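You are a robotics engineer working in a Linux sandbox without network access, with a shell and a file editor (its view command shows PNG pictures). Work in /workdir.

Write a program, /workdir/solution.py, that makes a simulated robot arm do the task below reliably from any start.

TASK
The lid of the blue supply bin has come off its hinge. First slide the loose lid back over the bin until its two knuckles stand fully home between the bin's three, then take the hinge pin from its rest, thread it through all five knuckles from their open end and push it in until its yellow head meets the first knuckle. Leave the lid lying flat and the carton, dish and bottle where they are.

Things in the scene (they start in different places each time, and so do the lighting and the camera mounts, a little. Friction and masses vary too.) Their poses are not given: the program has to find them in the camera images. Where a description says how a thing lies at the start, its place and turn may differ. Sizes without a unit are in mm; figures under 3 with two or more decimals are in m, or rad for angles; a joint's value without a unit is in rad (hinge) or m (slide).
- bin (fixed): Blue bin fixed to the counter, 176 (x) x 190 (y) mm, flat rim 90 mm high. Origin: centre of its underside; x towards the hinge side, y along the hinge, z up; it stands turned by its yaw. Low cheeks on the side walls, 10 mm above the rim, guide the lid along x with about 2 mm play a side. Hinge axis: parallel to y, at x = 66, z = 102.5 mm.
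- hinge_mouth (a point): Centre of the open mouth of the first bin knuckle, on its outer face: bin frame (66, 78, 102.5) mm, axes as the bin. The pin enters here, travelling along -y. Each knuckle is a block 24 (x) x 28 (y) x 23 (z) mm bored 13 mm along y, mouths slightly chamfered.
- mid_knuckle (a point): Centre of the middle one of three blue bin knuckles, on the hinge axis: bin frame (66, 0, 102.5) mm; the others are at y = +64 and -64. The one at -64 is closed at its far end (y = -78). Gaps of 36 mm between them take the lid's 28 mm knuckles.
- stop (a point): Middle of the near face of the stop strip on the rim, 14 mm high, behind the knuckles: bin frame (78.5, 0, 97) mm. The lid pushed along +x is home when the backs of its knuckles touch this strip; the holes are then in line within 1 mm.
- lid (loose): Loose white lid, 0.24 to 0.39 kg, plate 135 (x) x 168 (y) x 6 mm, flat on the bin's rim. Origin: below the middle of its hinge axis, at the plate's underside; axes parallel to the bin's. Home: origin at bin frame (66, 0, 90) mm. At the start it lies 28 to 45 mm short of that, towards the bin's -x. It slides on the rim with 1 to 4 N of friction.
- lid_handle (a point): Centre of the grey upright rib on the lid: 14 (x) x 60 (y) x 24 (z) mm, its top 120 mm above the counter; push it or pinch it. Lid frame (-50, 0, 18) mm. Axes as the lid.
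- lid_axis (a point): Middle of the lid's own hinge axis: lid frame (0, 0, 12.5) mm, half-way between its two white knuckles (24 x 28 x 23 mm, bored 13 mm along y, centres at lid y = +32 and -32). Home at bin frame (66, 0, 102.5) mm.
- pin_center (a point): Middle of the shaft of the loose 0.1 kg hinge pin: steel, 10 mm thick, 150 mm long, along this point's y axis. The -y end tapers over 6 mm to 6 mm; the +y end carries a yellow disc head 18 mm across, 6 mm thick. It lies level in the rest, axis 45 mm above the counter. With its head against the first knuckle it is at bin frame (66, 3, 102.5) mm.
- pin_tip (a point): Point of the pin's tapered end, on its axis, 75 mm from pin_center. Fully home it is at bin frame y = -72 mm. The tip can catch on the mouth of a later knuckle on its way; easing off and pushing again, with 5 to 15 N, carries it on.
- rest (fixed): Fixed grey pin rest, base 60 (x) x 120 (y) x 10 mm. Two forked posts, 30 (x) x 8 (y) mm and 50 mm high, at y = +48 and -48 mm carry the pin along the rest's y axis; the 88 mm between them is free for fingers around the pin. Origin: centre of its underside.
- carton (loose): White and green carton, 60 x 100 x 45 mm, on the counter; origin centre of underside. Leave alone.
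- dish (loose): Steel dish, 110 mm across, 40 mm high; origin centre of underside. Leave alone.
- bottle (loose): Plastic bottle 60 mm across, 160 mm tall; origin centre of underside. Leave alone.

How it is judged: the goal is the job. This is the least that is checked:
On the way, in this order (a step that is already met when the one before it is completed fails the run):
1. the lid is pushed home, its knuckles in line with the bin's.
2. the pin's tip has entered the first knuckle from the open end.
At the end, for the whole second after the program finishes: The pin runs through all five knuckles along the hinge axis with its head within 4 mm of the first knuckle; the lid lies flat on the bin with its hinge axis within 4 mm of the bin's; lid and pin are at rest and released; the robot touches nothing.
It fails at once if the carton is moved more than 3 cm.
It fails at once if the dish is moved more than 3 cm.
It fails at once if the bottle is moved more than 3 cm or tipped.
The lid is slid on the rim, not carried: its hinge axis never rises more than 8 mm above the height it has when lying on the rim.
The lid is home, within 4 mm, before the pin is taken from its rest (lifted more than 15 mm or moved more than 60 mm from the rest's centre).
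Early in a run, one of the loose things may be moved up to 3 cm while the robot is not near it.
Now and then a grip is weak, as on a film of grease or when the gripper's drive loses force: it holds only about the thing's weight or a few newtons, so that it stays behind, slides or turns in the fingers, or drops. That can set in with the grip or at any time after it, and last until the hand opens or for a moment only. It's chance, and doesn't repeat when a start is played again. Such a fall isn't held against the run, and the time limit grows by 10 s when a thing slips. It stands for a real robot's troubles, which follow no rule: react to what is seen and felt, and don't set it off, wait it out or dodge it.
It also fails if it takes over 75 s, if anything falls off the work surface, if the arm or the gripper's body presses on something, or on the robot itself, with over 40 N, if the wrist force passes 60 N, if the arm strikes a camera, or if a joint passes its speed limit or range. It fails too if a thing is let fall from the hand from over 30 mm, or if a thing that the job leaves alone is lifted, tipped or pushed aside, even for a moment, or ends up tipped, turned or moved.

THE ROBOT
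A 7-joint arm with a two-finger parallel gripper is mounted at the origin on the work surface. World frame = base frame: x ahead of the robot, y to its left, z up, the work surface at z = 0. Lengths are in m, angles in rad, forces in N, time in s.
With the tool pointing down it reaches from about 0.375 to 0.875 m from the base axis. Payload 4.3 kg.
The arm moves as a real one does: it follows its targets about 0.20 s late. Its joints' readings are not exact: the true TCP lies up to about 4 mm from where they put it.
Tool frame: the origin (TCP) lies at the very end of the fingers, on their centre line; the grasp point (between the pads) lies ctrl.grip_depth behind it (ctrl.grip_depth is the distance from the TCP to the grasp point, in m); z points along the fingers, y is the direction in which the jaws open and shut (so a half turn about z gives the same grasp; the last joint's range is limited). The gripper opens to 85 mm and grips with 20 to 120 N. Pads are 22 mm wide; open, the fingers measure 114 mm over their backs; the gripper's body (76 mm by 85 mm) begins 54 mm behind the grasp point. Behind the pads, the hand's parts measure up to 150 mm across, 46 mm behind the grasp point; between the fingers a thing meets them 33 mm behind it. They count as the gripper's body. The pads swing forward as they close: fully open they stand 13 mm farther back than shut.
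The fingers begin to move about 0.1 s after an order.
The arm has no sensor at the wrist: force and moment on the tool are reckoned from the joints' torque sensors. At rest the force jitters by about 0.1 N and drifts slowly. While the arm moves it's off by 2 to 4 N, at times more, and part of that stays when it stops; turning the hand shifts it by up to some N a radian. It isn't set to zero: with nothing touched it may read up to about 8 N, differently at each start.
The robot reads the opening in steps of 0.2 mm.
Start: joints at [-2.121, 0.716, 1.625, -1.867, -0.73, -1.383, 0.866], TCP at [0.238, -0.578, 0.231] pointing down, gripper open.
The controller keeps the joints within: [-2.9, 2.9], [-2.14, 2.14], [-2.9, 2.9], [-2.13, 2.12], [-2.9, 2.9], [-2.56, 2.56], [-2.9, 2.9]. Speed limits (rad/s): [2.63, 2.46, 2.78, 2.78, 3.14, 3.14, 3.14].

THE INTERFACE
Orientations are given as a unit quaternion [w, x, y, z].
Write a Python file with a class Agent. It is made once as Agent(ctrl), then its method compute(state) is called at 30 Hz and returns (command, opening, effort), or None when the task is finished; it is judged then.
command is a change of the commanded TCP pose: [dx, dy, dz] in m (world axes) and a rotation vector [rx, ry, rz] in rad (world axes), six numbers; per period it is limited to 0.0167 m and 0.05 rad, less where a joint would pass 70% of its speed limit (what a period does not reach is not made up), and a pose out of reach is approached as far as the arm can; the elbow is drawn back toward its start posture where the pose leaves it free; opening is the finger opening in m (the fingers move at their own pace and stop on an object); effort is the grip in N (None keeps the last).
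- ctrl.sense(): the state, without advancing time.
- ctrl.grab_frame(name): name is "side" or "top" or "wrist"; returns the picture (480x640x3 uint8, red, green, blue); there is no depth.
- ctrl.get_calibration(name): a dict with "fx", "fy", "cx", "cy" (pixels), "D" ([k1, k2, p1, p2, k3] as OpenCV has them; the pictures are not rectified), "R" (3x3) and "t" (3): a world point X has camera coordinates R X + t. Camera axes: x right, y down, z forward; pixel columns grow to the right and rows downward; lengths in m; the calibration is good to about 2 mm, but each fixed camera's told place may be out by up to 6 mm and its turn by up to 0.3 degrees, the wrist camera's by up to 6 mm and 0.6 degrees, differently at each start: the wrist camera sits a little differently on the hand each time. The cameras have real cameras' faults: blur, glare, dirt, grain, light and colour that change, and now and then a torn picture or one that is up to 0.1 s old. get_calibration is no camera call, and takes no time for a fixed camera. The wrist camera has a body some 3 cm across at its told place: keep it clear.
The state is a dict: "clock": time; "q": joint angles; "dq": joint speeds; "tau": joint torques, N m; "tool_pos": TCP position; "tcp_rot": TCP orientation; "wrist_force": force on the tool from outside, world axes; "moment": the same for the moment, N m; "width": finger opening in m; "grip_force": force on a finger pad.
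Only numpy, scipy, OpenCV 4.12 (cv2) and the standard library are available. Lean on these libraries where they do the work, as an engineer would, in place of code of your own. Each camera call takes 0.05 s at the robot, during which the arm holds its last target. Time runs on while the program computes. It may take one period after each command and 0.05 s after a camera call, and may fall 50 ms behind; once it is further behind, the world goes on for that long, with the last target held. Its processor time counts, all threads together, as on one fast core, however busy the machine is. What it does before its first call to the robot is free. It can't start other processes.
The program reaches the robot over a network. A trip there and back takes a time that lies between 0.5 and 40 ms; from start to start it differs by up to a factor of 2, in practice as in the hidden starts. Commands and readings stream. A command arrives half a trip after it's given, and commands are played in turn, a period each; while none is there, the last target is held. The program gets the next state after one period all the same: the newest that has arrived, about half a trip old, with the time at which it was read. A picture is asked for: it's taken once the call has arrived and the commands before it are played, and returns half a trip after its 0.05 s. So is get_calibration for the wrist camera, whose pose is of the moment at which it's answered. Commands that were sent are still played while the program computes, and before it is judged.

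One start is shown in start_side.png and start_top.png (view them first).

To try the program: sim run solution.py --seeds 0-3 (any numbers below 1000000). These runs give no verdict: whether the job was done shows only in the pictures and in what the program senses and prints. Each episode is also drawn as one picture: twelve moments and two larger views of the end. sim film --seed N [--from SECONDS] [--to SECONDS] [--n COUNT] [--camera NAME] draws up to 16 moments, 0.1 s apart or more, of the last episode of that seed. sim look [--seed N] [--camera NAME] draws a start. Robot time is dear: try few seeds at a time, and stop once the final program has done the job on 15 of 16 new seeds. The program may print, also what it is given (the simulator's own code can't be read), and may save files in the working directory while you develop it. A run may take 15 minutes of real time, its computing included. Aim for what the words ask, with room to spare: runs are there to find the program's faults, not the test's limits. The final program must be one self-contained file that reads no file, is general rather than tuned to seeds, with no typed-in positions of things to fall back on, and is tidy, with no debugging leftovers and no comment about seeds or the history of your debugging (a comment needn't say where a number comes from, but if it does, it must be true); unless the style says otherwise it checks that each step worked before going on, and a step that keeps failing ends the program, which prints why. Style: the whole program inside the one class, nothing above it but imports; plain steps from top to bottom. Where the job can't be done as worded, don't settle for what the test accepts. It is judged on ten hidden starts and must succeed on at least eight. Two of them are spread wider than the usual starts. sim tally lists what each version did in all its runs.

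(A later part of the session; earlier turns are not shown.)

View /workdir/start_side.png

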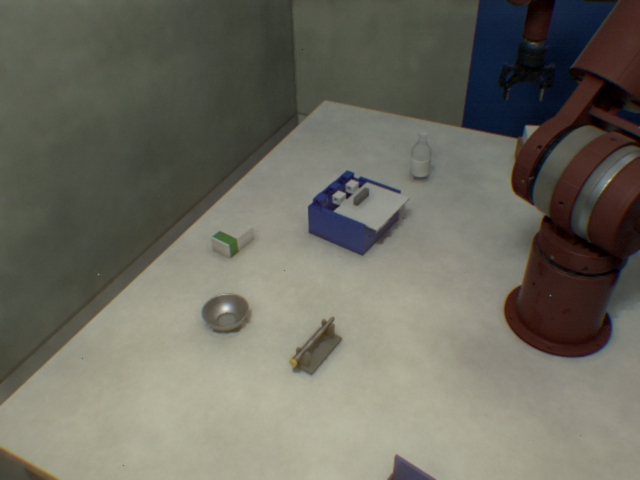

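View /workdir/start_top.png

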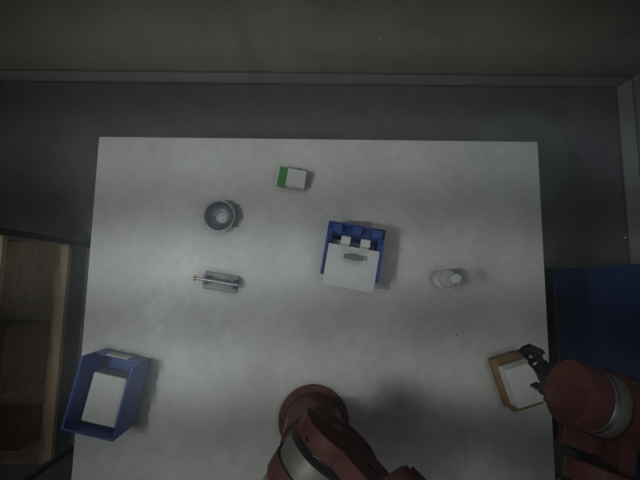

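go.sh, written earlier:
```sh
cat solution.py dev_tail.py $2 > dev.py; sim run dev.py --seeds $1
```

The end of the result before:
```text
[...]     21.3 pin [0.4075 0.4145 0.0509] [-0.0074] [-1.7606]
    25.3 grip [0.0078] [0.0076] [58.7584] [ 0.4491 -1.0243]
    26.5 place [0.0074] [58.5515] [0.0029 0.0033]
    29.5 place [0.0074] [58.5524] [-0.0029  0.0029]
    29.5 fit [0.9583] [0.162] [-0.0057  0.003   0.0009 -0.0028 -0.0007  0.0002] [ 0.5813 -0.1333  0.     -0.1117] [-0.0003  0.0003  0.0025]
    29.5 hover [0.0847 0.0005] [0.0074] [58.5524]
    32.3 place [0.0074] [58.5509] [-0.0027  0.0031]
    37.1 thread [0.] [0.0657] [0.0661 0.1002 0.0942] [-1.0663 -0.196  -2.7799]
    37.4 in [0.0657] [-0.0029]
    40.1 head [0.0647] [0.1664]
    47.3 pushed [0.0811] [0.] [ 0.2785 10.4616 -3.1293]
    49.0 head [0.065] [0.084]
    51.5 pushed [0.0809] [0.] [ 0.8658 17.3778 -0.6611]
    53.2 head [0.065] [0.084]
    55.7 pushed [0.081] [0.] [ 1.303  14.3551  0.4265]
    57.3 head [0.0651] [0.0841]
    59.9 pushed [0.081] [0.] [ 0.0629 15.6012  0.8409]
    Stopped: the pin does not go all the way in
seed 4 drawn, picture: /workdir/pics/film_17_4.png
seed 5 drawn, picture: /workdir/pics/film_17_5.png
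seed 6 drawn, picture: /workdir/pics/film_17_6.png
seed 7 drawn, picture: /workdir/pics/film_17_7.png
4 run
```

```bash
cd /workdir; python3 - <<'E'
from ld import load
import numpy as np,cv2
T=[]
for k in ('9295','5572','4877','7435'):
    fr,log=load(k);w=[f for f in fr if f[0]=='seek_head' and f[1]=='wrist' and f[4]['clock']>43]
    print([(round(f[4]['clock'],1)) for f in w]);T.append(cv2.resize(w[0][2][130:330,200:400,::-1],None,fx=2,fy=2))
cv2.imwrite('m2.png',np.hstack(T))
E
python3 tr.py 4877 19 27
```

View /workdir/m2.png

View /workdir/m.png

View /workdir/pics/film_17_4.png

```text
[50.0]
[45.5]
[49.0, 49.0, 49.0, 52.4, 52.4, 52.4, 53.7, 53.7, 53.7, 54.9, 54.9, 54.9, 56.2, 56.2, 56.2]
[49.0, 53.2, 57.3]
```

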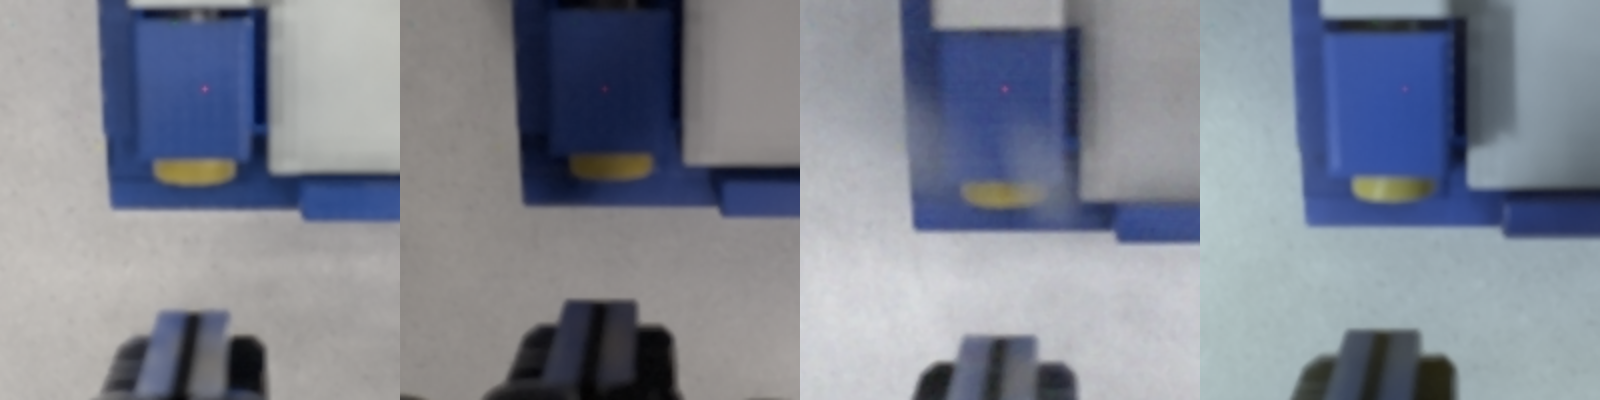

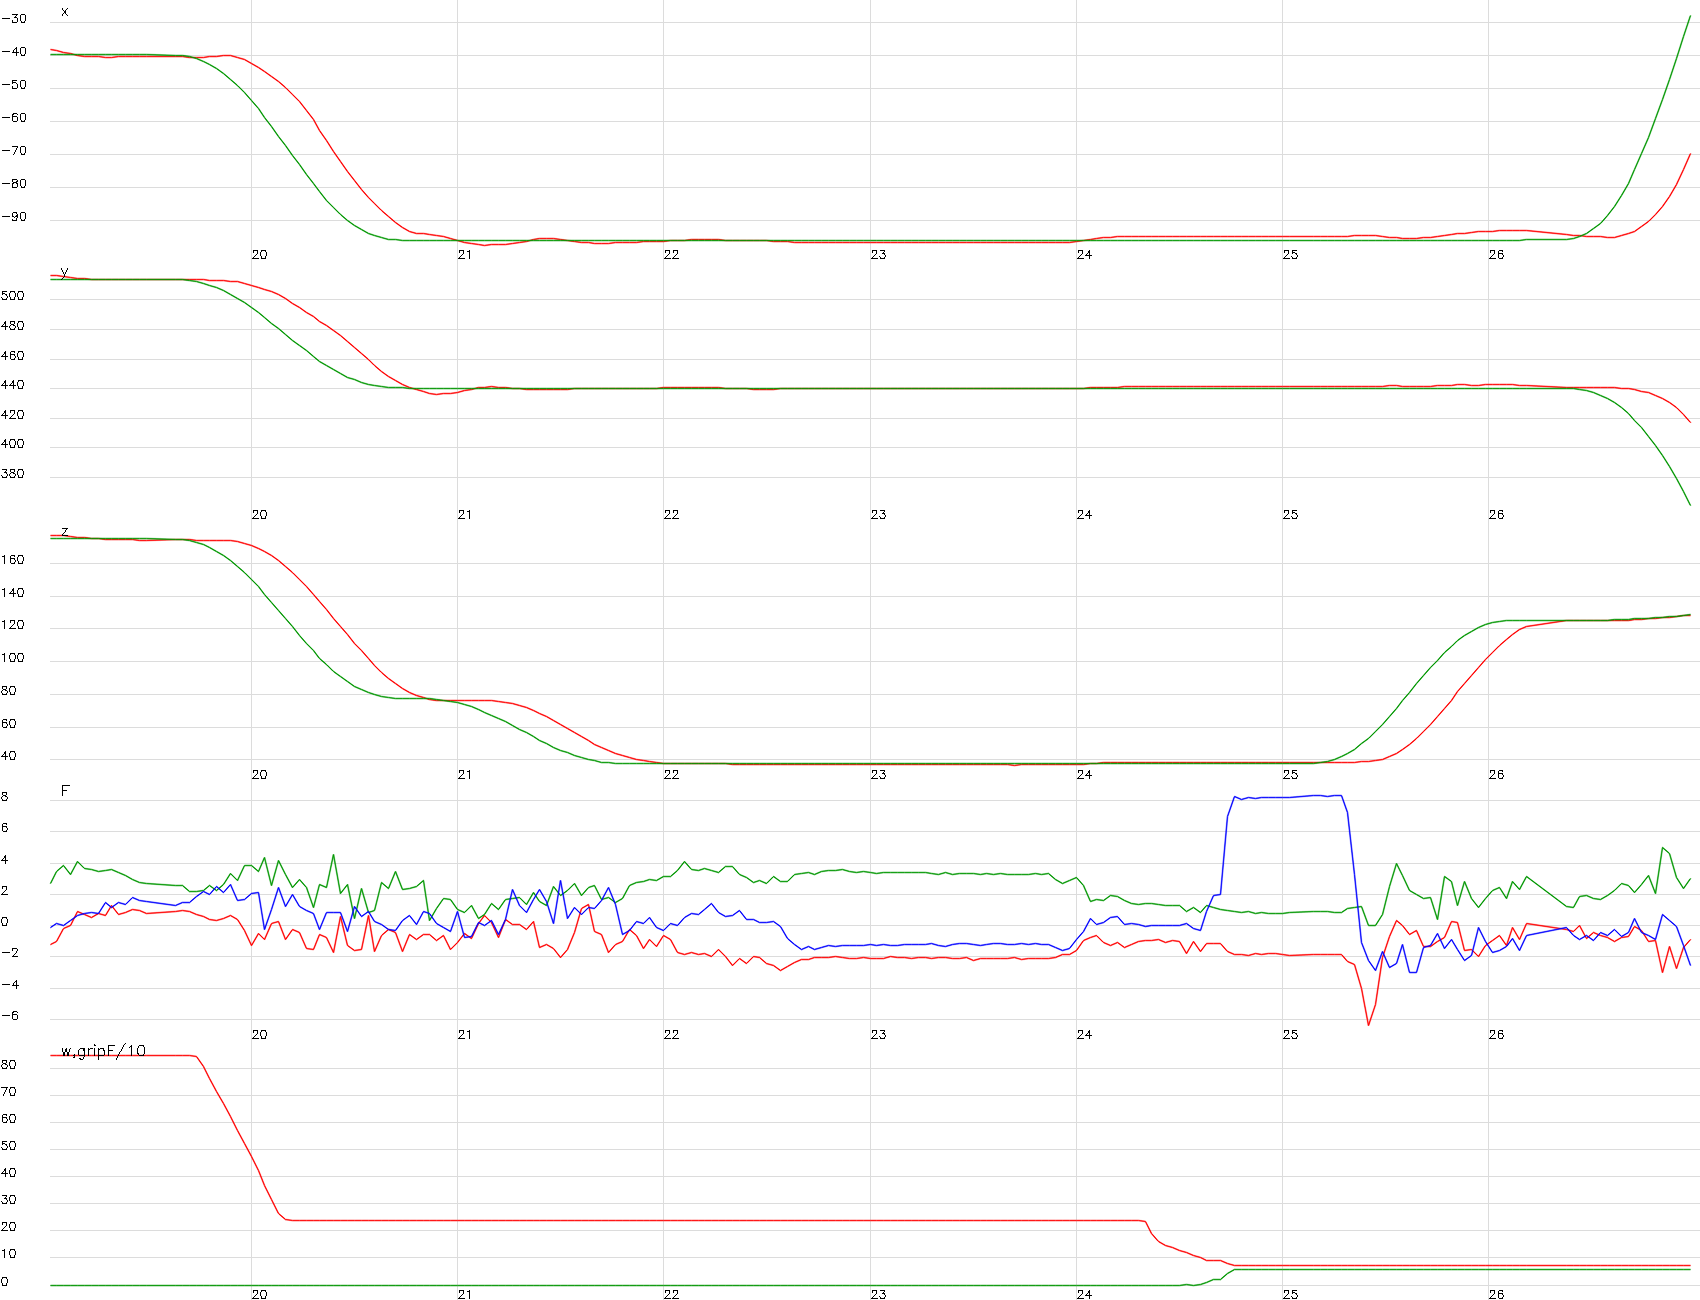

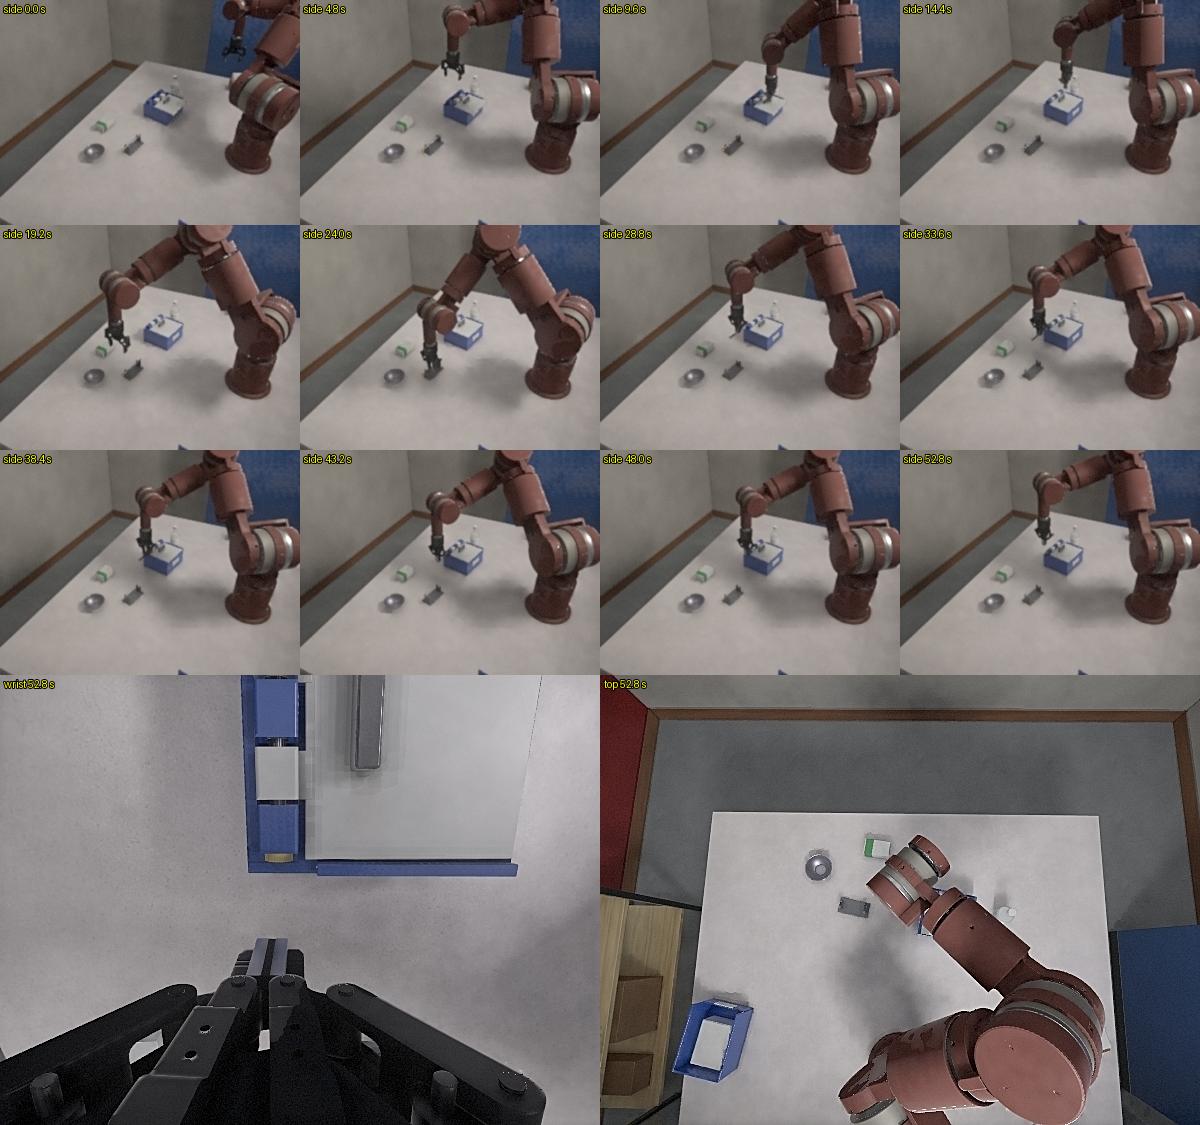

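```bash
cd /workdir; python3 - <<'E'
s=open('solution.py').read()
def rep(a,b):
    global s
    assert a in s,a
    s=s.replace(a,b)
rep('''            yield from self.settle(0.0006 if fine else 0.002)''','''            yield from self.settle(0.001 if fine else 0.002)''')
rep('''            yield 0.05 * np.r_[offset, turn]
''','''            # The last half millimetre is joint friction, which must not be added up.
            yield 0.07 * np.r_[offset - np.clip(offset, -0.0005, 0.0005), turn - np.clip(turn, -0.002, 0.002)]
''')
rep("for _ in range(60):","for _ in range(45):")
rep("> 40e-6","> 15e-6")
rep('''                    if abs(head[2] - height) < 0.009:
                        return self.on_level(eye, seen, height), heading, slope
''','''                    if abs(head[2] - height) < 0.013:
                        heads = [self.on_level(e, h, height) for e, h, _ in (first, second)]
                        return np.mean(heads, axis=0), heading, slope
''')
rep("head_y + 0.035, 0.125","head_y + 0.06, 0.125")
rep('''            head = self.seek_head("wrist", near, within=0.045)
            if head is None:
                return False
            head_x, head_y, head_z = self.in_bin(head)
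''','''            head = self.seek_head("wrist", near, within=0.045)
            if head is None and self.seek_head("side", near, within=0.03) is None:
                return False
            head_x, head_y, head_z = self.in_bin(near if head is None else head)
''')
open('solution.py','w').write(s)
E
cat > h_drop.py <<'E'

Dev=Agent
class Agent(Dev):
    # development only: open the fingers once, DELAY s after the first grip
    DELAY=%s
    def compute(s,st):
        r=super().compute(st)
        if r is not None and s.side_bias is not None:
            if not hasattr(s,'tg'): s.tg=st['clock']
            if s.DELAY<st['clock']-s.tg<s.DELAY+.25: return r[0],0.016,r[2]
        return r
E
for p in "8 0.45" "9 2.3" "10 4.3"; do set -- $p; sed "s/%s/$2/" h_drop.py > h$1.py; cat solution.py dev_tail.py h$1.py > dev$1.py; sim run dev$1.py --seeds $1 | grep -v ' fit '; done
```

```text
seed 8: ran (59.08 s, 0.52 s of it while the program computed)
  peaks (forces smoothed over 0.04 s; joint_speed as a share of its limit): {'wrist_N': 24.99, 'joint_speed': 0.63}
  printed:
    d/r_1799215418363208696.pkl
    11.5 lid stop [-0.0022 -0.0004  0.1073]
    19.0 pin [0.3211 0.4408 0.0458] [-0.0115] [-1.2856]
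    22.7 grip [0.0073] [0.0074] [58.788] [ 4.8989 -2.9719]
    23.9 place [0.] [0.] [-0.0588  0.0589]
    28.1 pin [0.3216 0.4401 0.0452] [-0.0038] [-1.2686]
    31.8 grip [0.0075] [0.0097] [2.5602] [ 4.8989 -2.9719]
    32.8 place [0.0074] [61.0632] [0.0032 0.004 ]
    35.6 place [0.0074] [61.0614] [-0.0031  0.0044]
    35.6 hover [ 0.0832 -0.001 ] [0.0074] [61.0614]
    38.8 place [0.0074] [61.0586] [-0.0022  0.0042]
    43.5 thread [0.] [0.0642] [0.0648 0.101  0.0953] [-0.0432  0.4955 -0.0456]
    43.8 in [0.0642] [-0.0044]
    47.0 head [0.065] [0.1687]
    54.6 pushed [0.0806] [0.] [-2.8716 11.1043  2.9844]
    56.3 head [0.0654] [0.0826]
    Done: the lid is home and the pin is through all five knuckles.
seed 8 drawn, picture: /workdir/pics/film_18_8.png
1 run
seed 9: ran (65.48 s, 0.57 s of it while the program computed)
  peaks (forces smoothed over 0.04 s; joint_speed as a share of its limit): {'wrist_N': 20.39, 'joint_speed': 0.56}
  printed:
    d/r_1799215464424252481.pkl
    11.6 lid stop [-0.0024  0.0009  0.1071]
    19.6 pin [0.5589 0.2755 0.0473] [-0.0203] [-2.2526]
    23.6 grip [0.0077] [0.0076] [58.8621] [-0.3235  4.7112]
    24.7 place [0.0074] [58.5569] [0.0003 0.0012]
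    26.7 place [0.] [0.] [-0.1415  0.1466]
    31.9 pin [0.5206 0.2461 0.026 ] [-0.1161] [-1.5056]
    38.5 grip [0.0075] [0.0072] [58.738] [-0.3235  4.7112]
    39.6 place [0.0069] [61.7964] [-0.0038  0.0038]
    41.1 place [0.0069] [61.7981] [-0.006   0.0061]
    41.1 hover [0.0847 0.0004] [0.0069] [61.7981]
    43.5 place [0.0069] [61.7985] [-0.0051  0.0052]
    44.6 thread [1.] [0.0004] [0.0659 0.1613 0.0942] [-2.1546 12.7784  0.4035]
    50.3 thread [0.] [0.0657] [0.065  0.1007 0.0991] [-2.5955  1.8074  2.561 ]
    50.6 in [0.0657] [-0.0065]
    53.4 head [0.0659] [0.1674]
    61.0 pushed [0.0804] [0.] [-5.1118 11.8231  2.3868]
    62.7 head [0.0665] [0.0821]
    Done: the lid is home and the pin is through all five knuckles.
seed 9 drawn, picture: /workdir/pics/film_19_9.png
1 run
seed 10: ran (67.81 s, 0.65 s of it while the program computed)
  peaks (forces smoothed over 0.04 s; joint_speed as a share of its limit): {'wrist_N': 22.25, 'joint_speed': 0.62}
  printed:
    d/r_1799215524104390308.pkl
    11.9 lid stop [-0.0012 -0.0012  0.1071]
    19.2 pin [0.4179 0.3535 0.0443] [-0.0038] [-1.5466]
    22.9 grip [0.0074] [0.009] [21.4479] [0.5715 3.0395]
    24.1 place [0.0074] [61.7766] [0.0037 0.0043]
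    26.8 place [0.0074] [61.7722] [-0.0012  0.002 ]
    26.8 hover [0.0835 0.0004] [0.0074] [61.7722]
    29.7 place [0.] [0.] [-0.0758  0.1031]
    34.7 pin [0.6038 0.0234 0.0168] [-0.051] [-1.6996]
    42.8 grip [0.0073] [0.0074] [58.603] [0.5715 3.0395]
    44.0 place [0.0074] [58.5693] [0.0001 0.0046]
    45.4 place [0.0074] [58.5629] [-0.0029  0.0041]
    45.4 hover [0.0814 0.0007] [0.0074] [58.5629]
    47.9 place [0.0074] [58.5644] [-0.0024  0.0042]
    52.5 thread [0.] [0.0624] [0.0671 0.1009 0.095 ] [ 0.7715 -1.3413 -2.0317]
    52.8 in [0.0624] [-0.003]
    55.6 head [0.0652] [0.1694]
    63.3 pushed [0.0798] [0.] [ 1.9567 10.6235 -0.3508]
    65.0 head [0.0652] [0.082]
    Done: the lid is home and the pin is through all five knuckles.
seed 10 drawn, picture: /workdir/pics/film_20_10.png
1 run
```

```bash
cd /workdir; python3 - <<'E'
from ld import load
import numpy as np,cv2
T=[]
for k,t in (('2481',27),('0308',30)):
    fr,log=load(k);w=[f for f in fr if f[0]=='seek_head' and f[1]=='wrist' and f[4]['clock']>t][:2]+[f for f in fr if f[0]=='spot_head'][-1:]
    T.append(np.hstack([f[2][...,::-1] for f in w]))
cv2.imwrite('m2.png',np.vstack(T))
E
python3 tr.py 0308 34 45
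```

View /workdir/m2.png

View /workdir/m.png

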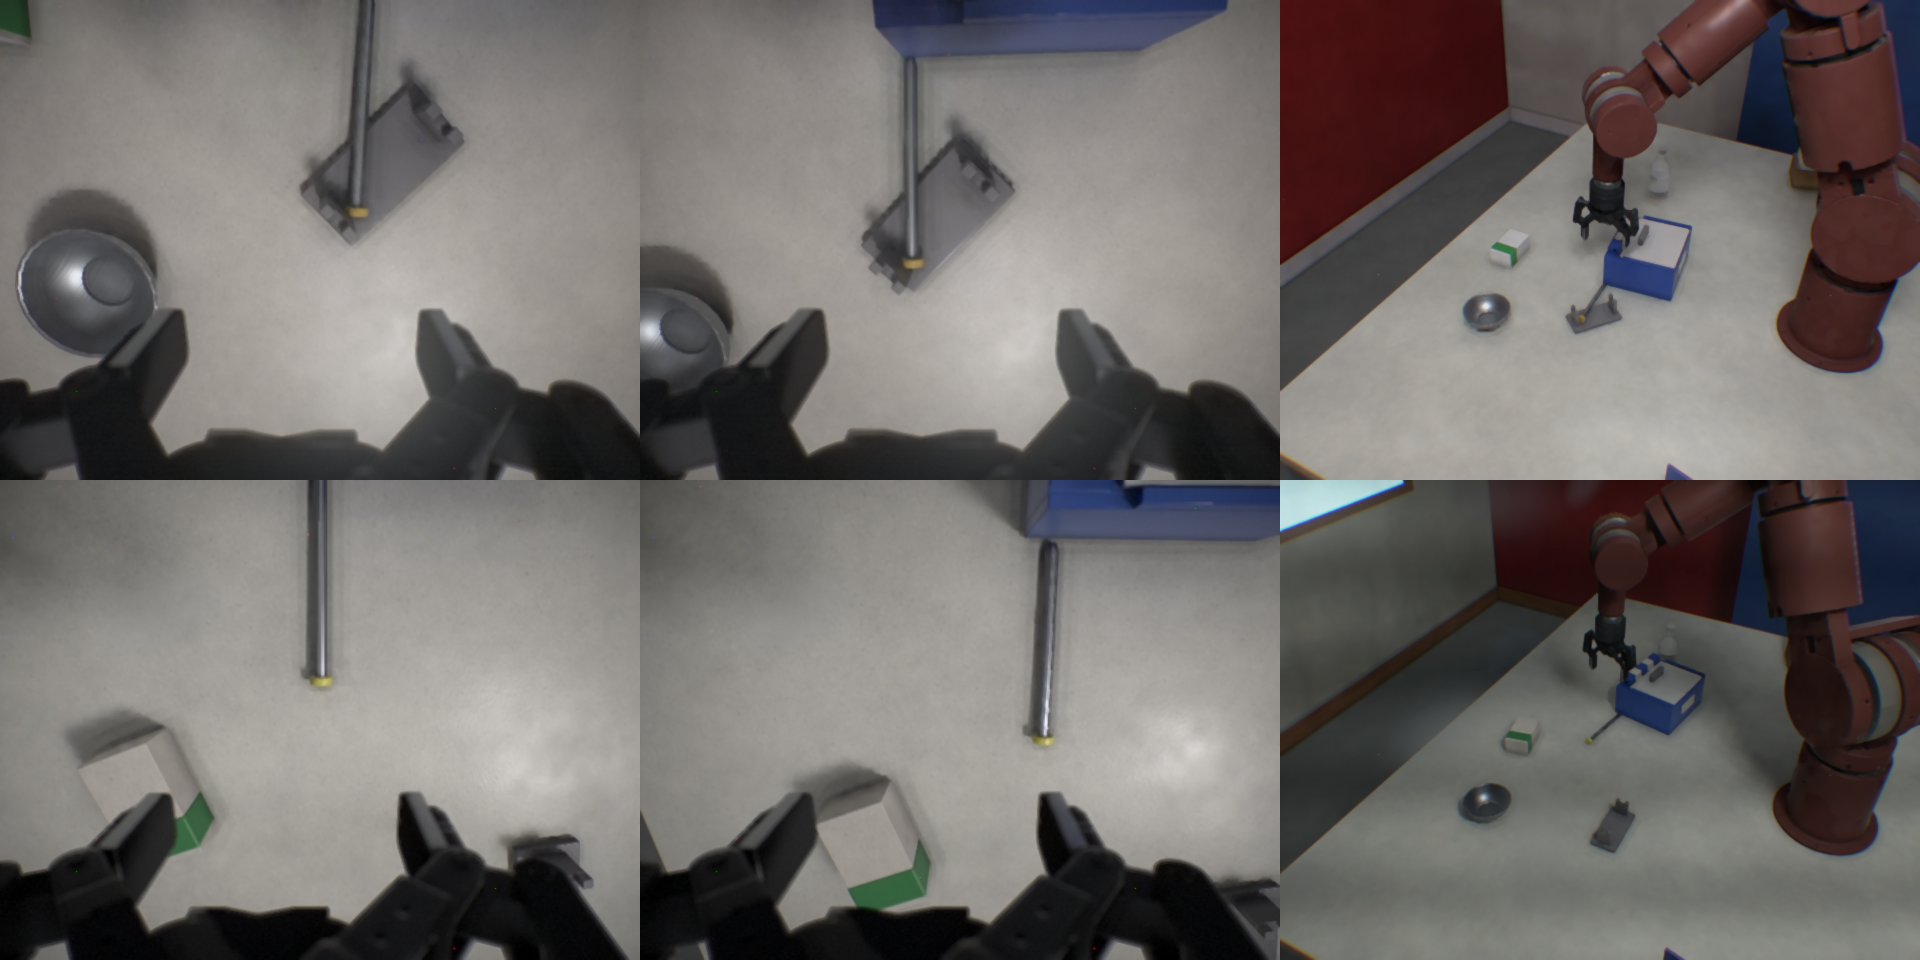

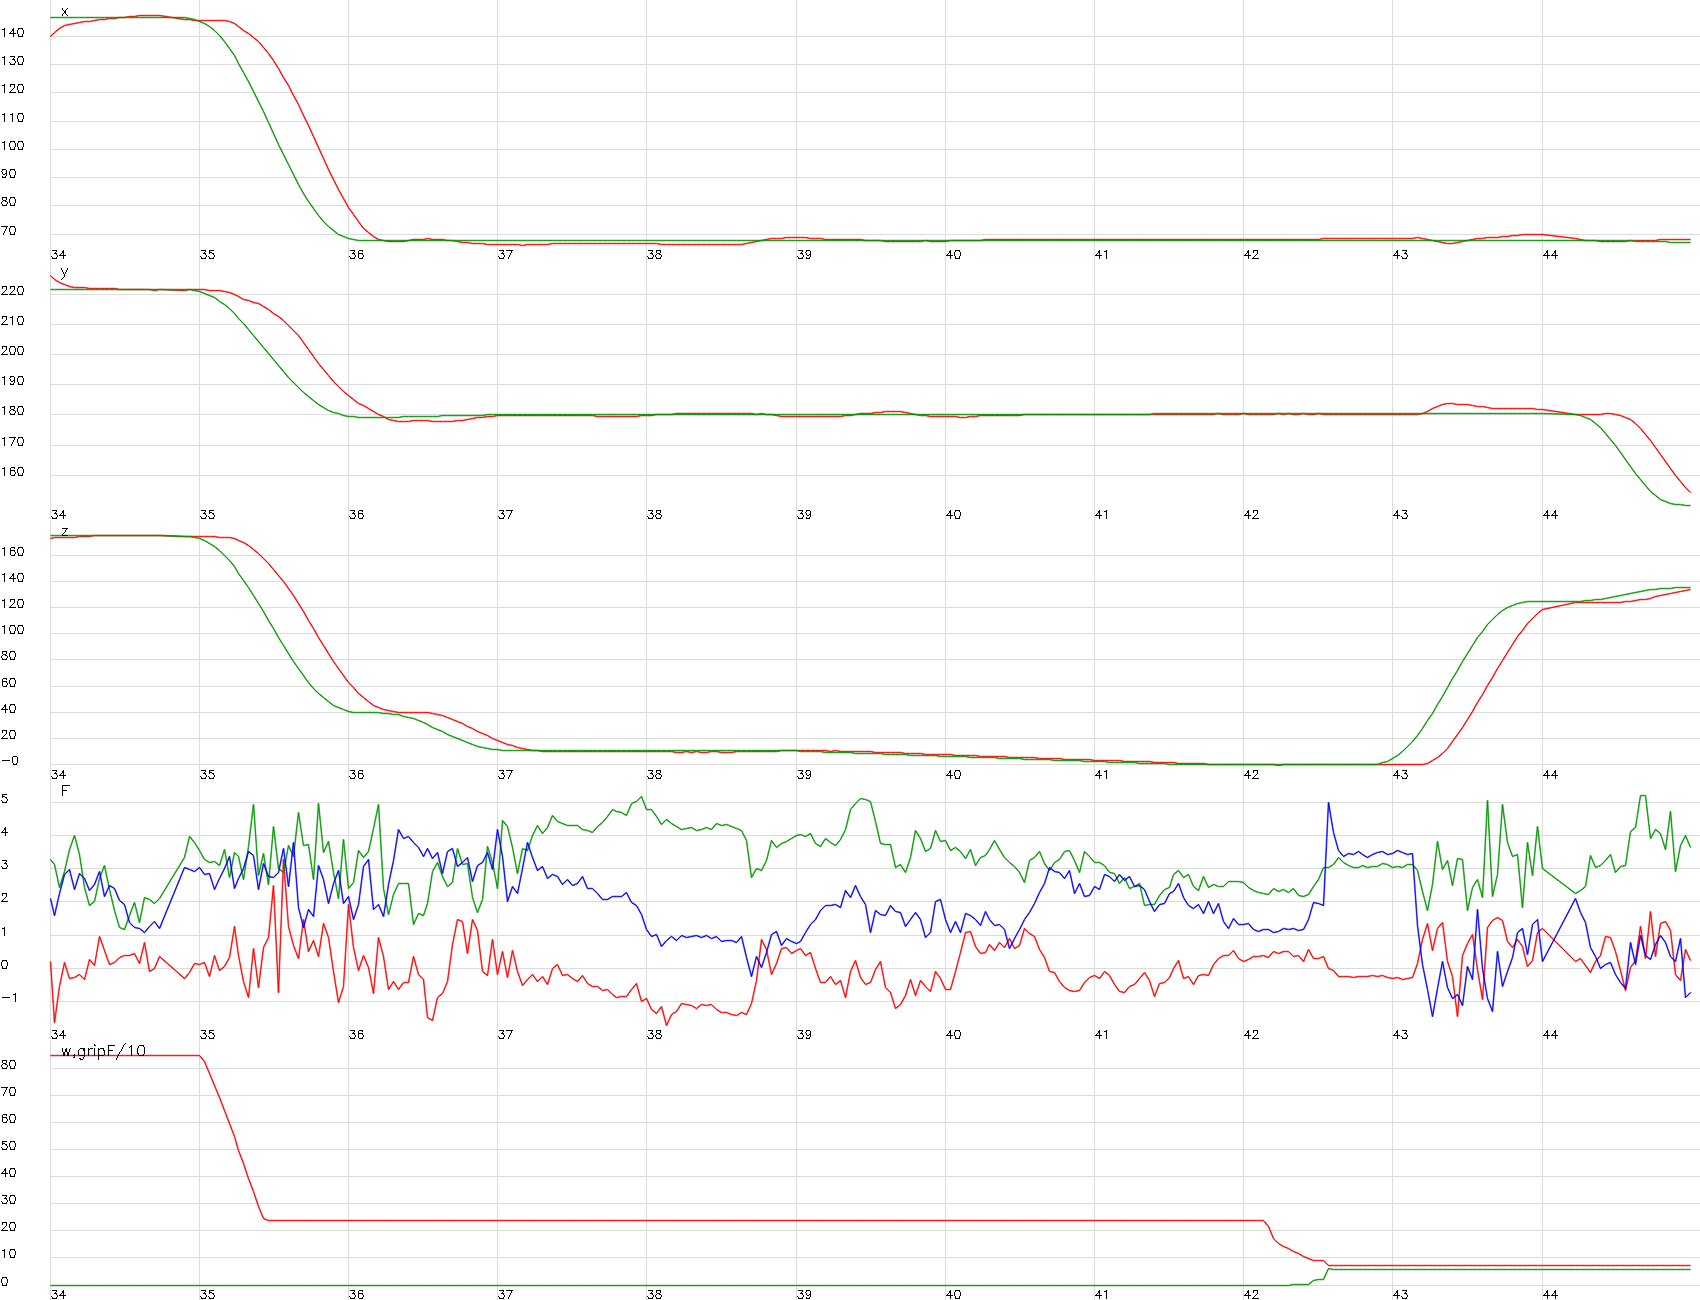

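```bash
cd /workdir; python3 - <<'E'
from ld import load
import numpy as np
for k,a,b in (('8696',31.2,32.6),('0308',22.3,23.6)):
    fr,log=load(k);print([(round(l['clock'],2),round(l['width']*1e3,1),round(l['grip_force'])) for l in log if a<l['clock']<b][::2])
s=open('solution.py').read()
a='''                return head, np.arctan2(axis[1], axis[0]), pitch
'''
assert a in s
s=s.replace(a,'''                # Better too low than too high: the fingers will feel their way down.
                return self.on_level(eye, seen, head[2] - 0.004), np.arctan2(axis[1], axis[0]), pitch
''')
open('solution.py','w').write(s)
E
cat > h_turn.py <<'E'

Dev=Agent
class Agent(Dev):
    # development only: the first grip is made with the hand pitched, so the pin sits turned in it
    first=True
    def hand(s,p,h,pitch=0.0):
        return Base.hand(p,h,pitch+getattr(s,'extra',0))
    def pick_pin(s,*a):
        s.extra=0.35 if s.first else 0
        yield from super().pick_pin(*a)
        s.extra=0
        if s.first:
            s.side_bias=np.zeros(2); s.picked_at[4]=0
            yield from s.move(np.r_[s.pose[:2],0.15,s.pose[3],0])
        s.first=False
E
cat > h_tw.py <<'E'

Dev=Agent
class Agent(Dev):
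    def job(s):
        tool_x = s.measured_rotation().apply([1, 0, 0])
        s.pose = np.r_[s.state["tool_pos"], np.arctan2(tool_x[1], tool_x[0]), 0.0]
        for p in ([.3,.38],[.52,.42]):
          yield from s.move(s.hand(np.array([.6,0,.24]),0.))
          for tw in (2.6,3.05,3.25,3.45):
            for z in (.175,.08):
                yield from s.move(s.hand(np.r_[p,z],np.arctan2(p[1],p[0])-tw))
                s.note(tw,z,s.state['q'],s.state['tool_pos']-s.pose[:3],(s.rotation(s.pose)*s.measured_rotation().inv()).as_rotvec())
          yield from s.shift(.12*s.UP)
        yield from s.move(s.hand(np.array([.62,.05,.2]),-1.57))
        s.note('back',s.state['q'],s.state['tool_pos']-s.pose[:3],(s.rotation(s.pose)*s.measured_rotation().inv()).as_rotvec())
E
sh go.sh 11 h_turn.py | grep -v ' fit '; sh go.sh 2 h_tw.py
```

```text
[(31.21, 14.3, 0), (31.27, 12.5, 0), (31.34, 10.6, 0), (31.41, 9.0, 17), (31.48, 9.0, 20), (31.54, 7.4, 59), (31.61, 7.4, 59), (31.68, 9.0, 18), (31.74, 9.7, 3), (31.81, 9.7, 3), (31.88, 9.7, 3), (31.94, 9.7, 3), (32.01, 9.7, 3), (32.08, 9.7, 3), (32.14, 7.4, 61), (32.21, 7.4, 61), (32.27, 7.4, 61), (32.34, 7.4, 61), (32.41, 7.4, 61), (32.48, 7.4, 61), (32.54, 7.4, 61)]
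[(22.33, 14.3, 0), (22.4, 12.5, 0), (22.47, 10.6, 0), (22.53, 9.0, 17), (22.6, 9.0, 20), (22.67, 7.4, 59), (22.73, 7.4, 59), (22.8, 8.8, 26), (22.87, 8.8, 22), (23.02, 9.0, 21), (23.09, 9.0, 21), (23.16, 9.0, 21), (23.23, 9.0, 21), (23.29, 9.0, 21), (23.36, 9.0, 21), (23.43, 7.4, 61), (23.49, 7.4, 62), (23.56, 7.4, 62)]
seed 11: ran (66.94 s, 0.52 s of it while the program computed)
  peaks (forces smoothed over 0.04 s; joint_speed as a share of its limit): {'wrist_N': 20.27, 'joint_speed': 0.62}
  printed:
    d/r_1799215640143405936.pkl
    12.3 lid stop [-0.0016  0.0005  0.1071]
    19.6 pin [0.4572 0.4448 0.0416] [-0.0251] [-1.5966]
    23.3 grip [0.0074] [0.0076] [58.8953] [-2.2176 -8.1225]
    26.4 place [0.0074] [58.5485] [0.025  0.0303]
    26.4 put back [0.0515]
    36.7 pin [0.4583 0.4424 0.0393] [-0.0127] [-1.6036]
    40.4 grip [0.0075] [0.0074] [58.9814] [0. 0.]
    41.4 place [0.0074] [58.7112] [0.0067 0.0082]
    44.1 place [0.0074] [58.7019] [-0.001   0.0055]
    44.1 hover [ 0.0847 -0.0014] [0.0074] [58.7019]
    46.6 place [0.0074] [58.7016] [-0.0008  0.0057]
    51.4 thread [0.] [0.0657] [0.0646 0.1001 0.0949] [-0.4039  1.6234 -1.1861]
    51.7 in [0.0657] [-0.002]
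    55.0 head [0.0653] [0.1679]
    62.4 pushed [0.0803] [0.] [-0.3153 11.8493  3.7931]
    64.2 head [0.066] [0.0826]
    Done: the lid is home and the pin is through all five knuckles.
seed 11 drawn, picture: /workdir/pics/film_21_11.png
1 run
seed 2: ran (45.58 s)
  peaks (forces smoothed over 0.04 s; joint_speed as a share of its limit): {'wrist_N': 0.97, 'joint_speed': 0.55}
  printed:
    d/r_1799215690455695972.pkl
    7.3 [2.6] [0.175] [ 0.6787  0.3274  0.4135 -2.0419 -0.18   -0.8062  2.8941] [-0.0004  0.0005  0.0003] [-0.0001  0.     -0.0013]
    8.8 [2.6] [0.08] [ 0.836   0.5176  0.2193 -2.071  -0.2001 -0.5711  2.8941] [-0.      0.0009  0.0009] [-0.0012  0.0005  0.0003]
    10.9 [3.05] [0.175] [ 1.2979  0.5586 -0.4213 -1.7784  0.2885 -0.866   2.8941] [ 0.0005 -0.0002  0.    ] [ 0.0002 -0.0001  0.0018]
    12.4 [3.05] [0.08] [ 1.2395  0.6933 -0.3472 -1.8502  0.3631 -0.659   2.8296] [0.0009 0.0004 0.0008] [-0.0012  0.0008  0.0056]
    13.9 [3.25] [0.175] [ 1.4467  0.7054 -0.7015 -1.6971  0.5449 -0.9447  2.883 ] [-0.0004 -0.0003 -0.0007] [-0.0004 -0.002   0.0021]
    15.4 [3.25] [0.08] [ 1.3766  0.8202 -0.5985 -1.7654  0.6418 -0.7587  2.7948] [0.0008 0.0004 0.001 ] [-0.0012  0.0011  0.0022]
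    17.2 [3.45] [0.175] [ 1.5334  0.876  -0.9597 -1.6349  0.8012 -1.0689  2.8827] [ 0.0003 -0.0002  0.0003] [-0.0008 -0.      0.0026]
    18.7 [3.45] [0.08] [ 1.4742  0.9766 -0.8438 -1.7009  0.9085 -0.9023  2.7911] [0.0007 0.0004 0.0009] [-0.0011  0.0012  0.0015]
    28.2 [2.6] [0.175] [ 0.4958  0.6357  0.4116 -1.5044 -0.275  -1.054   2.8925] [-0.0004  0.0018 -0.0002] [-0.0047  0.0023  0.0009]
    29.7 [2.6] [0.08] [ 0.5546  0.7573  0.3168 -1.5495 -0.2815 -0.8767  2.8929] [-0.0002  0.0007  0.0009] [-0.0027  0.002   0.0016]
    31.8 [3.05] [0.175] [ 0.9574  0.8611 -0.4206 -1.2128  0.3488 -1.135   2.8941] [ 0.0008 -0.0003  0.0009] [-0.0014  0.0016  0.0013]
    33.4 [3.05] [0.08] [ 0.9473  0.9621 -0.391  -1.2791  0.3881 -0.9707  2.8637] [ 0.0012 -0.0002  0.0014] [-0.0019  0.0028  0.003 ]
    35.2 [3.25] [0.175] [ 1.0734  1.0453 -0.8166 -1.1085  0.7243 -1.2579  2.8909] [ 0.0003 -0.0003  0.0005] [-0.0008  0.0013  0.002 ]
    36.7 [3.25] [0.08] [ 1.0675  1.1403 -0.7677 -1.1718  0.7802 -1.1118  2.8463] [ 0.0009 -0.0001  0.0016] [-0.0014  0.0026  0.0018]
    38.6 [3.45] [0.175] [ 1.1061  1.2964 -1.3    -1.0383  1.1966 -1.4853  2.8938] [ 0.0003 -0.0003  0.0006] [-0.0001  0.0012  0.0019]
    40.2 [3.45] [0.08] [ 1.1176  1.3963 -1.2443 -1.0987  1.2626 -1.3647  2.8517] [0.0006 0.0002 0.0019] [-0.0014  0.0022  0.0017]
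    44.1 back [ 0.1557  0.6079  0.0013 -1.4845  0.001  -1.0491  1.7296] [ 0.0003 -0.0008  0.0006] [-0.0016 -0.0002  0.0033]
seed 2 drawn, picture: /workdir/pics/film_22_2.png
1 run
```

```bash
cd /workdir; python3 - <<'E'
s=open('solution.py').read()
def rep(a,b):
    global s
    assert a in s,a
    s=s.replace(a,b)
rep("(bearing - heading + 2.8) % (2 * np.pi) - 2.8","(bearing - heading + 2.9) % (2 * np.pi) - 2.9")
rep("        if np.isclose(hold[2], self.REST_Z):\n","        in_rest = np.isclose(hold[2], self.REST_Z)\n        if in_rest:\n")
rep("        if self.side_bias is None:\n            self.side_bias =","        if in_rest:\n            self.side_bias =")
rep("[1] < 0.010 for","[1] < 0.012 for")
rep('''            if not caught or entered > 0.05 or not other_aims:
                break
            if entered > 0.008:
                yield from self.shift(-0.004 * inward)
            else:
''','''            if not caught or entered > 0.05:
                break
            if entered > 0.008:                         # on a later mouth: ease off, push again
                yield from self.shift(-0.004 * inward)
            elif not other_aims or self.head_shift()[1] > 0.008:
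                break
            else:                                       # on the first knuckle's face: aim anew
''')
rep("        other_aims = [(0, 0.0035), (0, -0.0035), (0, 0.007), (0.0035, 0), (-0.0035, 0)]","        other_aims = [(0, 0.004), (0, -0.004), (0, 0.008), (0.0035, 0), (-0.0035, 0)]")
rep("[1], 0.095)","[1], 0.12)")
rep("max(0.0, 0.15 - self.pose[2]) * self.UP)\n        yield from self.move(np.r_","max(0.0, 0.11 + clearance - self.pose[2]) * self.UP)\n        yield from self.move(np.r_")
open('solution.py','w').write(s)
E
sh go.sh 12-19 | grep -v -e ' fit ' -e drawn -e printed
```

```text
seed 12: ran (48.5 s, 0.51 s of it while the program computed)
  peaks (forces smoothed over 0.04 s; joint_speed as a share of its limit): {'wrist_N': 20.55, 'joint_speed': 0.63}
    d/r_1799215752272035436.pkl
    11.2 lid stop [-0.0025 -0.0022  0.107 ]
    18.4 pin [0.4075 0.4714 0.0461] [0.] [-1.5706]
    22.1 grip [0.0075] [0.0074] [58.8943] [-0.2733  0.8614]
    23.2 place [0.0074] [58.7957] [0.0047 0.0055]
    25.8 place [0.0074] [58.79] [-0.0028  0.0064]
    25.8 hover [ 0.0856 -0.0021] [0.0074] [58.79]
    28.3 place [0.0074] [58.792] [-0.0027  0.0055]
    33.1 thread [0.] [0.0666] [0.0632 0.1003 0.0949] [ 0.4626 -0.4012 -1.3657]
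    33.5 in [0.0666] [-0.0029]
    36.7 head [0.0641] [0.167]
    44.0 pushed [0.0811] [0.] [ 3.6115 13.7395  2.56  ]
    45.7 head [0.0661] [0.0825]
    Done: the lid is home and the pin is through all five knuckles.
seed 13: ran (49.58 s, 0.62 s of it while the program computed)
  peaks (forces smoothed over 0.04 s; joint_speed as a share of its limit): {'wrist_N': 18.22, 'joint_speed': 0.68}
    d/r_1799215752226790754.pkl
    12.4 lid stop [-0.0003  0.0015  0.1079]
    19.7 pin [0.4466 0.2672 0.0492] [0.] [-1.1256]
    23.3 grip [0.008] [0.0076] [59.0188] [2.1081 0.0009]
    24.4 place [0.0074] [58.8777] [0.0034 0.0035]
    26.9 place [0.0074] [58.8729] [0.0003 0.0011]
    26.9 hover [0.0859 0.0019] [0.0074] [58.8729]
    29.6 place [0.0074] [58.8701] [0.0012 0.0013]
    34.4 thread [0.] [0.0669] [0.0674 0.1003 0.0941] [-1.7968  1.6307  2.2949]
    34.7 in [0.0669] [0.0007]
    37.7 head [0.0649] [0.1658]
    45.1 pushed [0.0812] [0.] [-1.8442 13.0006 -1.6968]
    46.8 head [0.065] [0.0829]
    Done: the lid is home and the pin is through all five knuckles.
seed 14: ran (49.85 s, 0.55 s of it while the program computed)
  peaks (forces smoothed over 0.04 s; joint_speed as a share of its limit): {'wrist_N': 19.13, 'joint_speed': 0.6}
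    d/r_1799215752254560034.pkl
    11.4 lid stop [-0.0026 -0.0001  0.1071]
    19.9 pin [0.6    0.3746 0.0494] [0.0122] [-2.0546]
    24.1 grip [0.0075] [0.0092] [12.3547] [ 0.7076 -2.0749]
    25.2 place [0.0074] [61.3948] [0.0007 0.0007]
    27.5 place [0.0074] [61.3954] [-0.0043  0.0048]
    27.5 hover [ 0.0829 -0.0015] [0.0074] [61.3954]
    29.9 place [0.0074] [61.3944] [-0.0039  0.0045]
    34.6 thread [0.] [0.0639] [0.0637 0.1009 0.0948] [ 0.6005 -0.2291 -1.9328]
    34.9 in [0.0639] [-0.0051]
    37.7 head [0.0655] [0.1684]
    45.3 pushed [0.0805] [0.] [-2.6411 18.8433  2.1953]
    47.1 head [0.0659] [0.0823]
    Done: the lid is home and the pin is through all five knuckles.
seed 15: ran (49.63 s, 0.62 s of it while the program computed)
  peaks (forces smoothed over 0.04 s; joint_speed as a share of its limit): {'wrist_N': 15.94, 'joint_speed': 0.61}
    d/r_1799215752248213339.pkl
    11.2 lid stop [-0.0018 -0.0047  0.1073]
    18.4 pin [0.4398 0.3122 0.0405] [-0.0038] [-1.7606]
    22.1 grip [0.0075] [0.0074] [58.9763] [3.1321 1.668 ]
    23.2 place [0.0074] [58.5501] [0.0007 0.0031]
    25.8 place [0.0074] [58.5514] [0. 0.]
    25.8 hover [ 0.0841 -0.0011] [0.0074] [58.5514]
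    29.1 place [0.0074] [58.5528] [-0.0018  0.0027]
    33.8 thread [0.] [0.0651] [0.0644 0.1008 0.0952] [-0.8279 -0.034   0.004 ]
    34.1 in [0.0651] [0.]
    37.5 head [0.0654] [0.168]
    45.1 pushed [0.0801] [0.] [ 2.5147 10.7306  0.0899]
    46.8 head [0.0654] [0.0815]
    Done: the lid is home and the pin is through all five knuckles.
seed 16: ran (48.91 s, 0.61 s of it while the program computed)
  peaks (forces smoothed over 0.04 s; joint_speed as a share of its limit): {'wrist_N': 15.52, 'joint_speed': 0.62}
    d/r_1799215794800949075.pkl
    11.7 lid stop [-0.0019 -0.0014  0.1072]
    19.3 pin [0.5218 0.4723 0.0464] [0.0039] [-1.2746]
    23.1 grip [0.0084] [0.0074] [58.777] [-1.4272 -3.4972]
    24.2 place [0.0074] [58.6026] [0.0051 0.0051]
    26.4 place [0.0074] [58.5971] [0.     0.0028]
    26.4 hover [0.0838 0.    ] [0.0074] [58.5971]
    28.9 place [0.0074] [58.5977] [0.0019 0.0027]
    33.6 thread [0.] [0.0648] [0.0652 0.1003 0.0934] [-0.4925  0.1902  3.4976]
    33.9 in [0.0648] [-0.0022]
    36.8 head [0.0649] [0.1694]
    44.4 pushed [0.0803] [0.] [ 0.5555  9.7459 -0.5096]
    46.1 head [0.0667] [0.0821]
    Done: the lid is home and the pin is through all five knuckles.
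seed 17: ran (48.43 s, 0.67 s of it while the program computed)
  peaks (forces smoothed over 0.04 s; joint_speed as a share of its limit): {'wrist_N': 18.26, 'joint_speed': 0.6}
    d/r_1799215794800779095.pkl
    11.5 lid stop [-0.0023 -0.0003  0.1072]
    19.0 pin [0.5053 0.2537 0.0447] [0.0234] [-1.4906]
    22.7 grip [0.0074] [0.0074] [58.984] [ 0.992  -1.9812]
    23.8 place [0.0074] [58.6862] [0.0032 0.0036]
    25.8 place [0.0074] [58.6812] [-0.0003  0.0005]
    25.8 hover [ 0.0826 -0.0019] [0.0074] [58.6812]
    28.3 place [0.0074] [58.6809] [0.0004 0.0004]
    32.9 thread [0.] [0.0636] [0.0638 0.1002 0.0952] [ 0.918  -0.3422 -1.362 ]
    33.2 in [0.0636] [-0.0007]
    36.5 head [0.0643] [0.1673]
    43.9 pushed [0.081] [0.] [-2.0387 13.4133  3.6118]
    45.6 head [0.066] [0.0819]
    Done: the lid is home and the pin is through all five knuckles.
seed 18: ran (49.88 s, 0.55 s of it while the program computed)
  peaks (forces smoothed over 0.04 s; joint_speed as a share of its limit): {'wrist_N': 23.26, 'joint_speed': 0.49}
    d/r_1799215797315751564.pkl
    13.1 lid stop [-0.0015  0.      0.1071]
    19.5 pin [0.5885 0.219  0.0476] [-0.0038] [-1.8846]
    23.1 grip [0.0073] [0.0074] [58.6192] [-0.096   2.2635]
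    24.3 place [0.0074] [58.9748] [0.0012 0.0014]
    26.7 place [0.0074] [58.97] [0.0012 0.0012]
    26.7 hover [0.0841 0.0014] [0.0074] [58.97]
    30.0 place [0.0074] [58.9693] [0.0018 0.002 ]
    34.8 thread [0.] [0.0651] [0.0669 0.1002 0.0947] [-2.5536 -0.0686  0.09  ]
    35.1 in [0.0651] [0.0007]
    37.9 head [0.0634] [0.1674]
    45.4 pushed [0.081] [0.] [-0.533   9.9378 -0.9048]
    47.1 head [0.065] [0.0823]
    Done: the lid is home and the pin is through all five knuckles.
seed 19: ran (52.06 s, 0.54 s of it while the program computed)
  peaks (forces smoothed over 0.04 s; joint_speed as a share of its limit): {'wrist_N': 22.47, 'joint_speed': 0.61}
    d/r_1799215797660908421.pkl
    13.9 lid stop [-0.0008  0.0006  0.1078]
    21.8 pin [0.4329 0.4518 0.0516] [0.0158] [-1.2136]
    25.4 grip [0.0083] [0.0074] [58.9543] [-2.8064 -1.922 ]
    26.5 place [0.0074] [59.0967] [0.002  0.0021]
    29.3 place [0.0074] [59.0895] [0.0019 0.0036]
    29.3 hover [0.0832 0.0006] [0.0074] [59.0895]
    32.2 place [0.0074] [59.0863] [0.0014 0.0024]
    36.9 thread [0.] [0.0642] [0.0658 0.1003 0.0938] [-2.1563 -1.3    -0.8637]
    37.2 in [0.0642] [0.0028]
    39.9 head [0.0641] [0.1677]
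    47.6 pushed [0.0811] [0.] [ 1.9513 11.8881 -3.0946]
    49.3 head [0.0662] [0.0827]
    Done: the lid is home and the pin is through all five knuckles.
8 run
```

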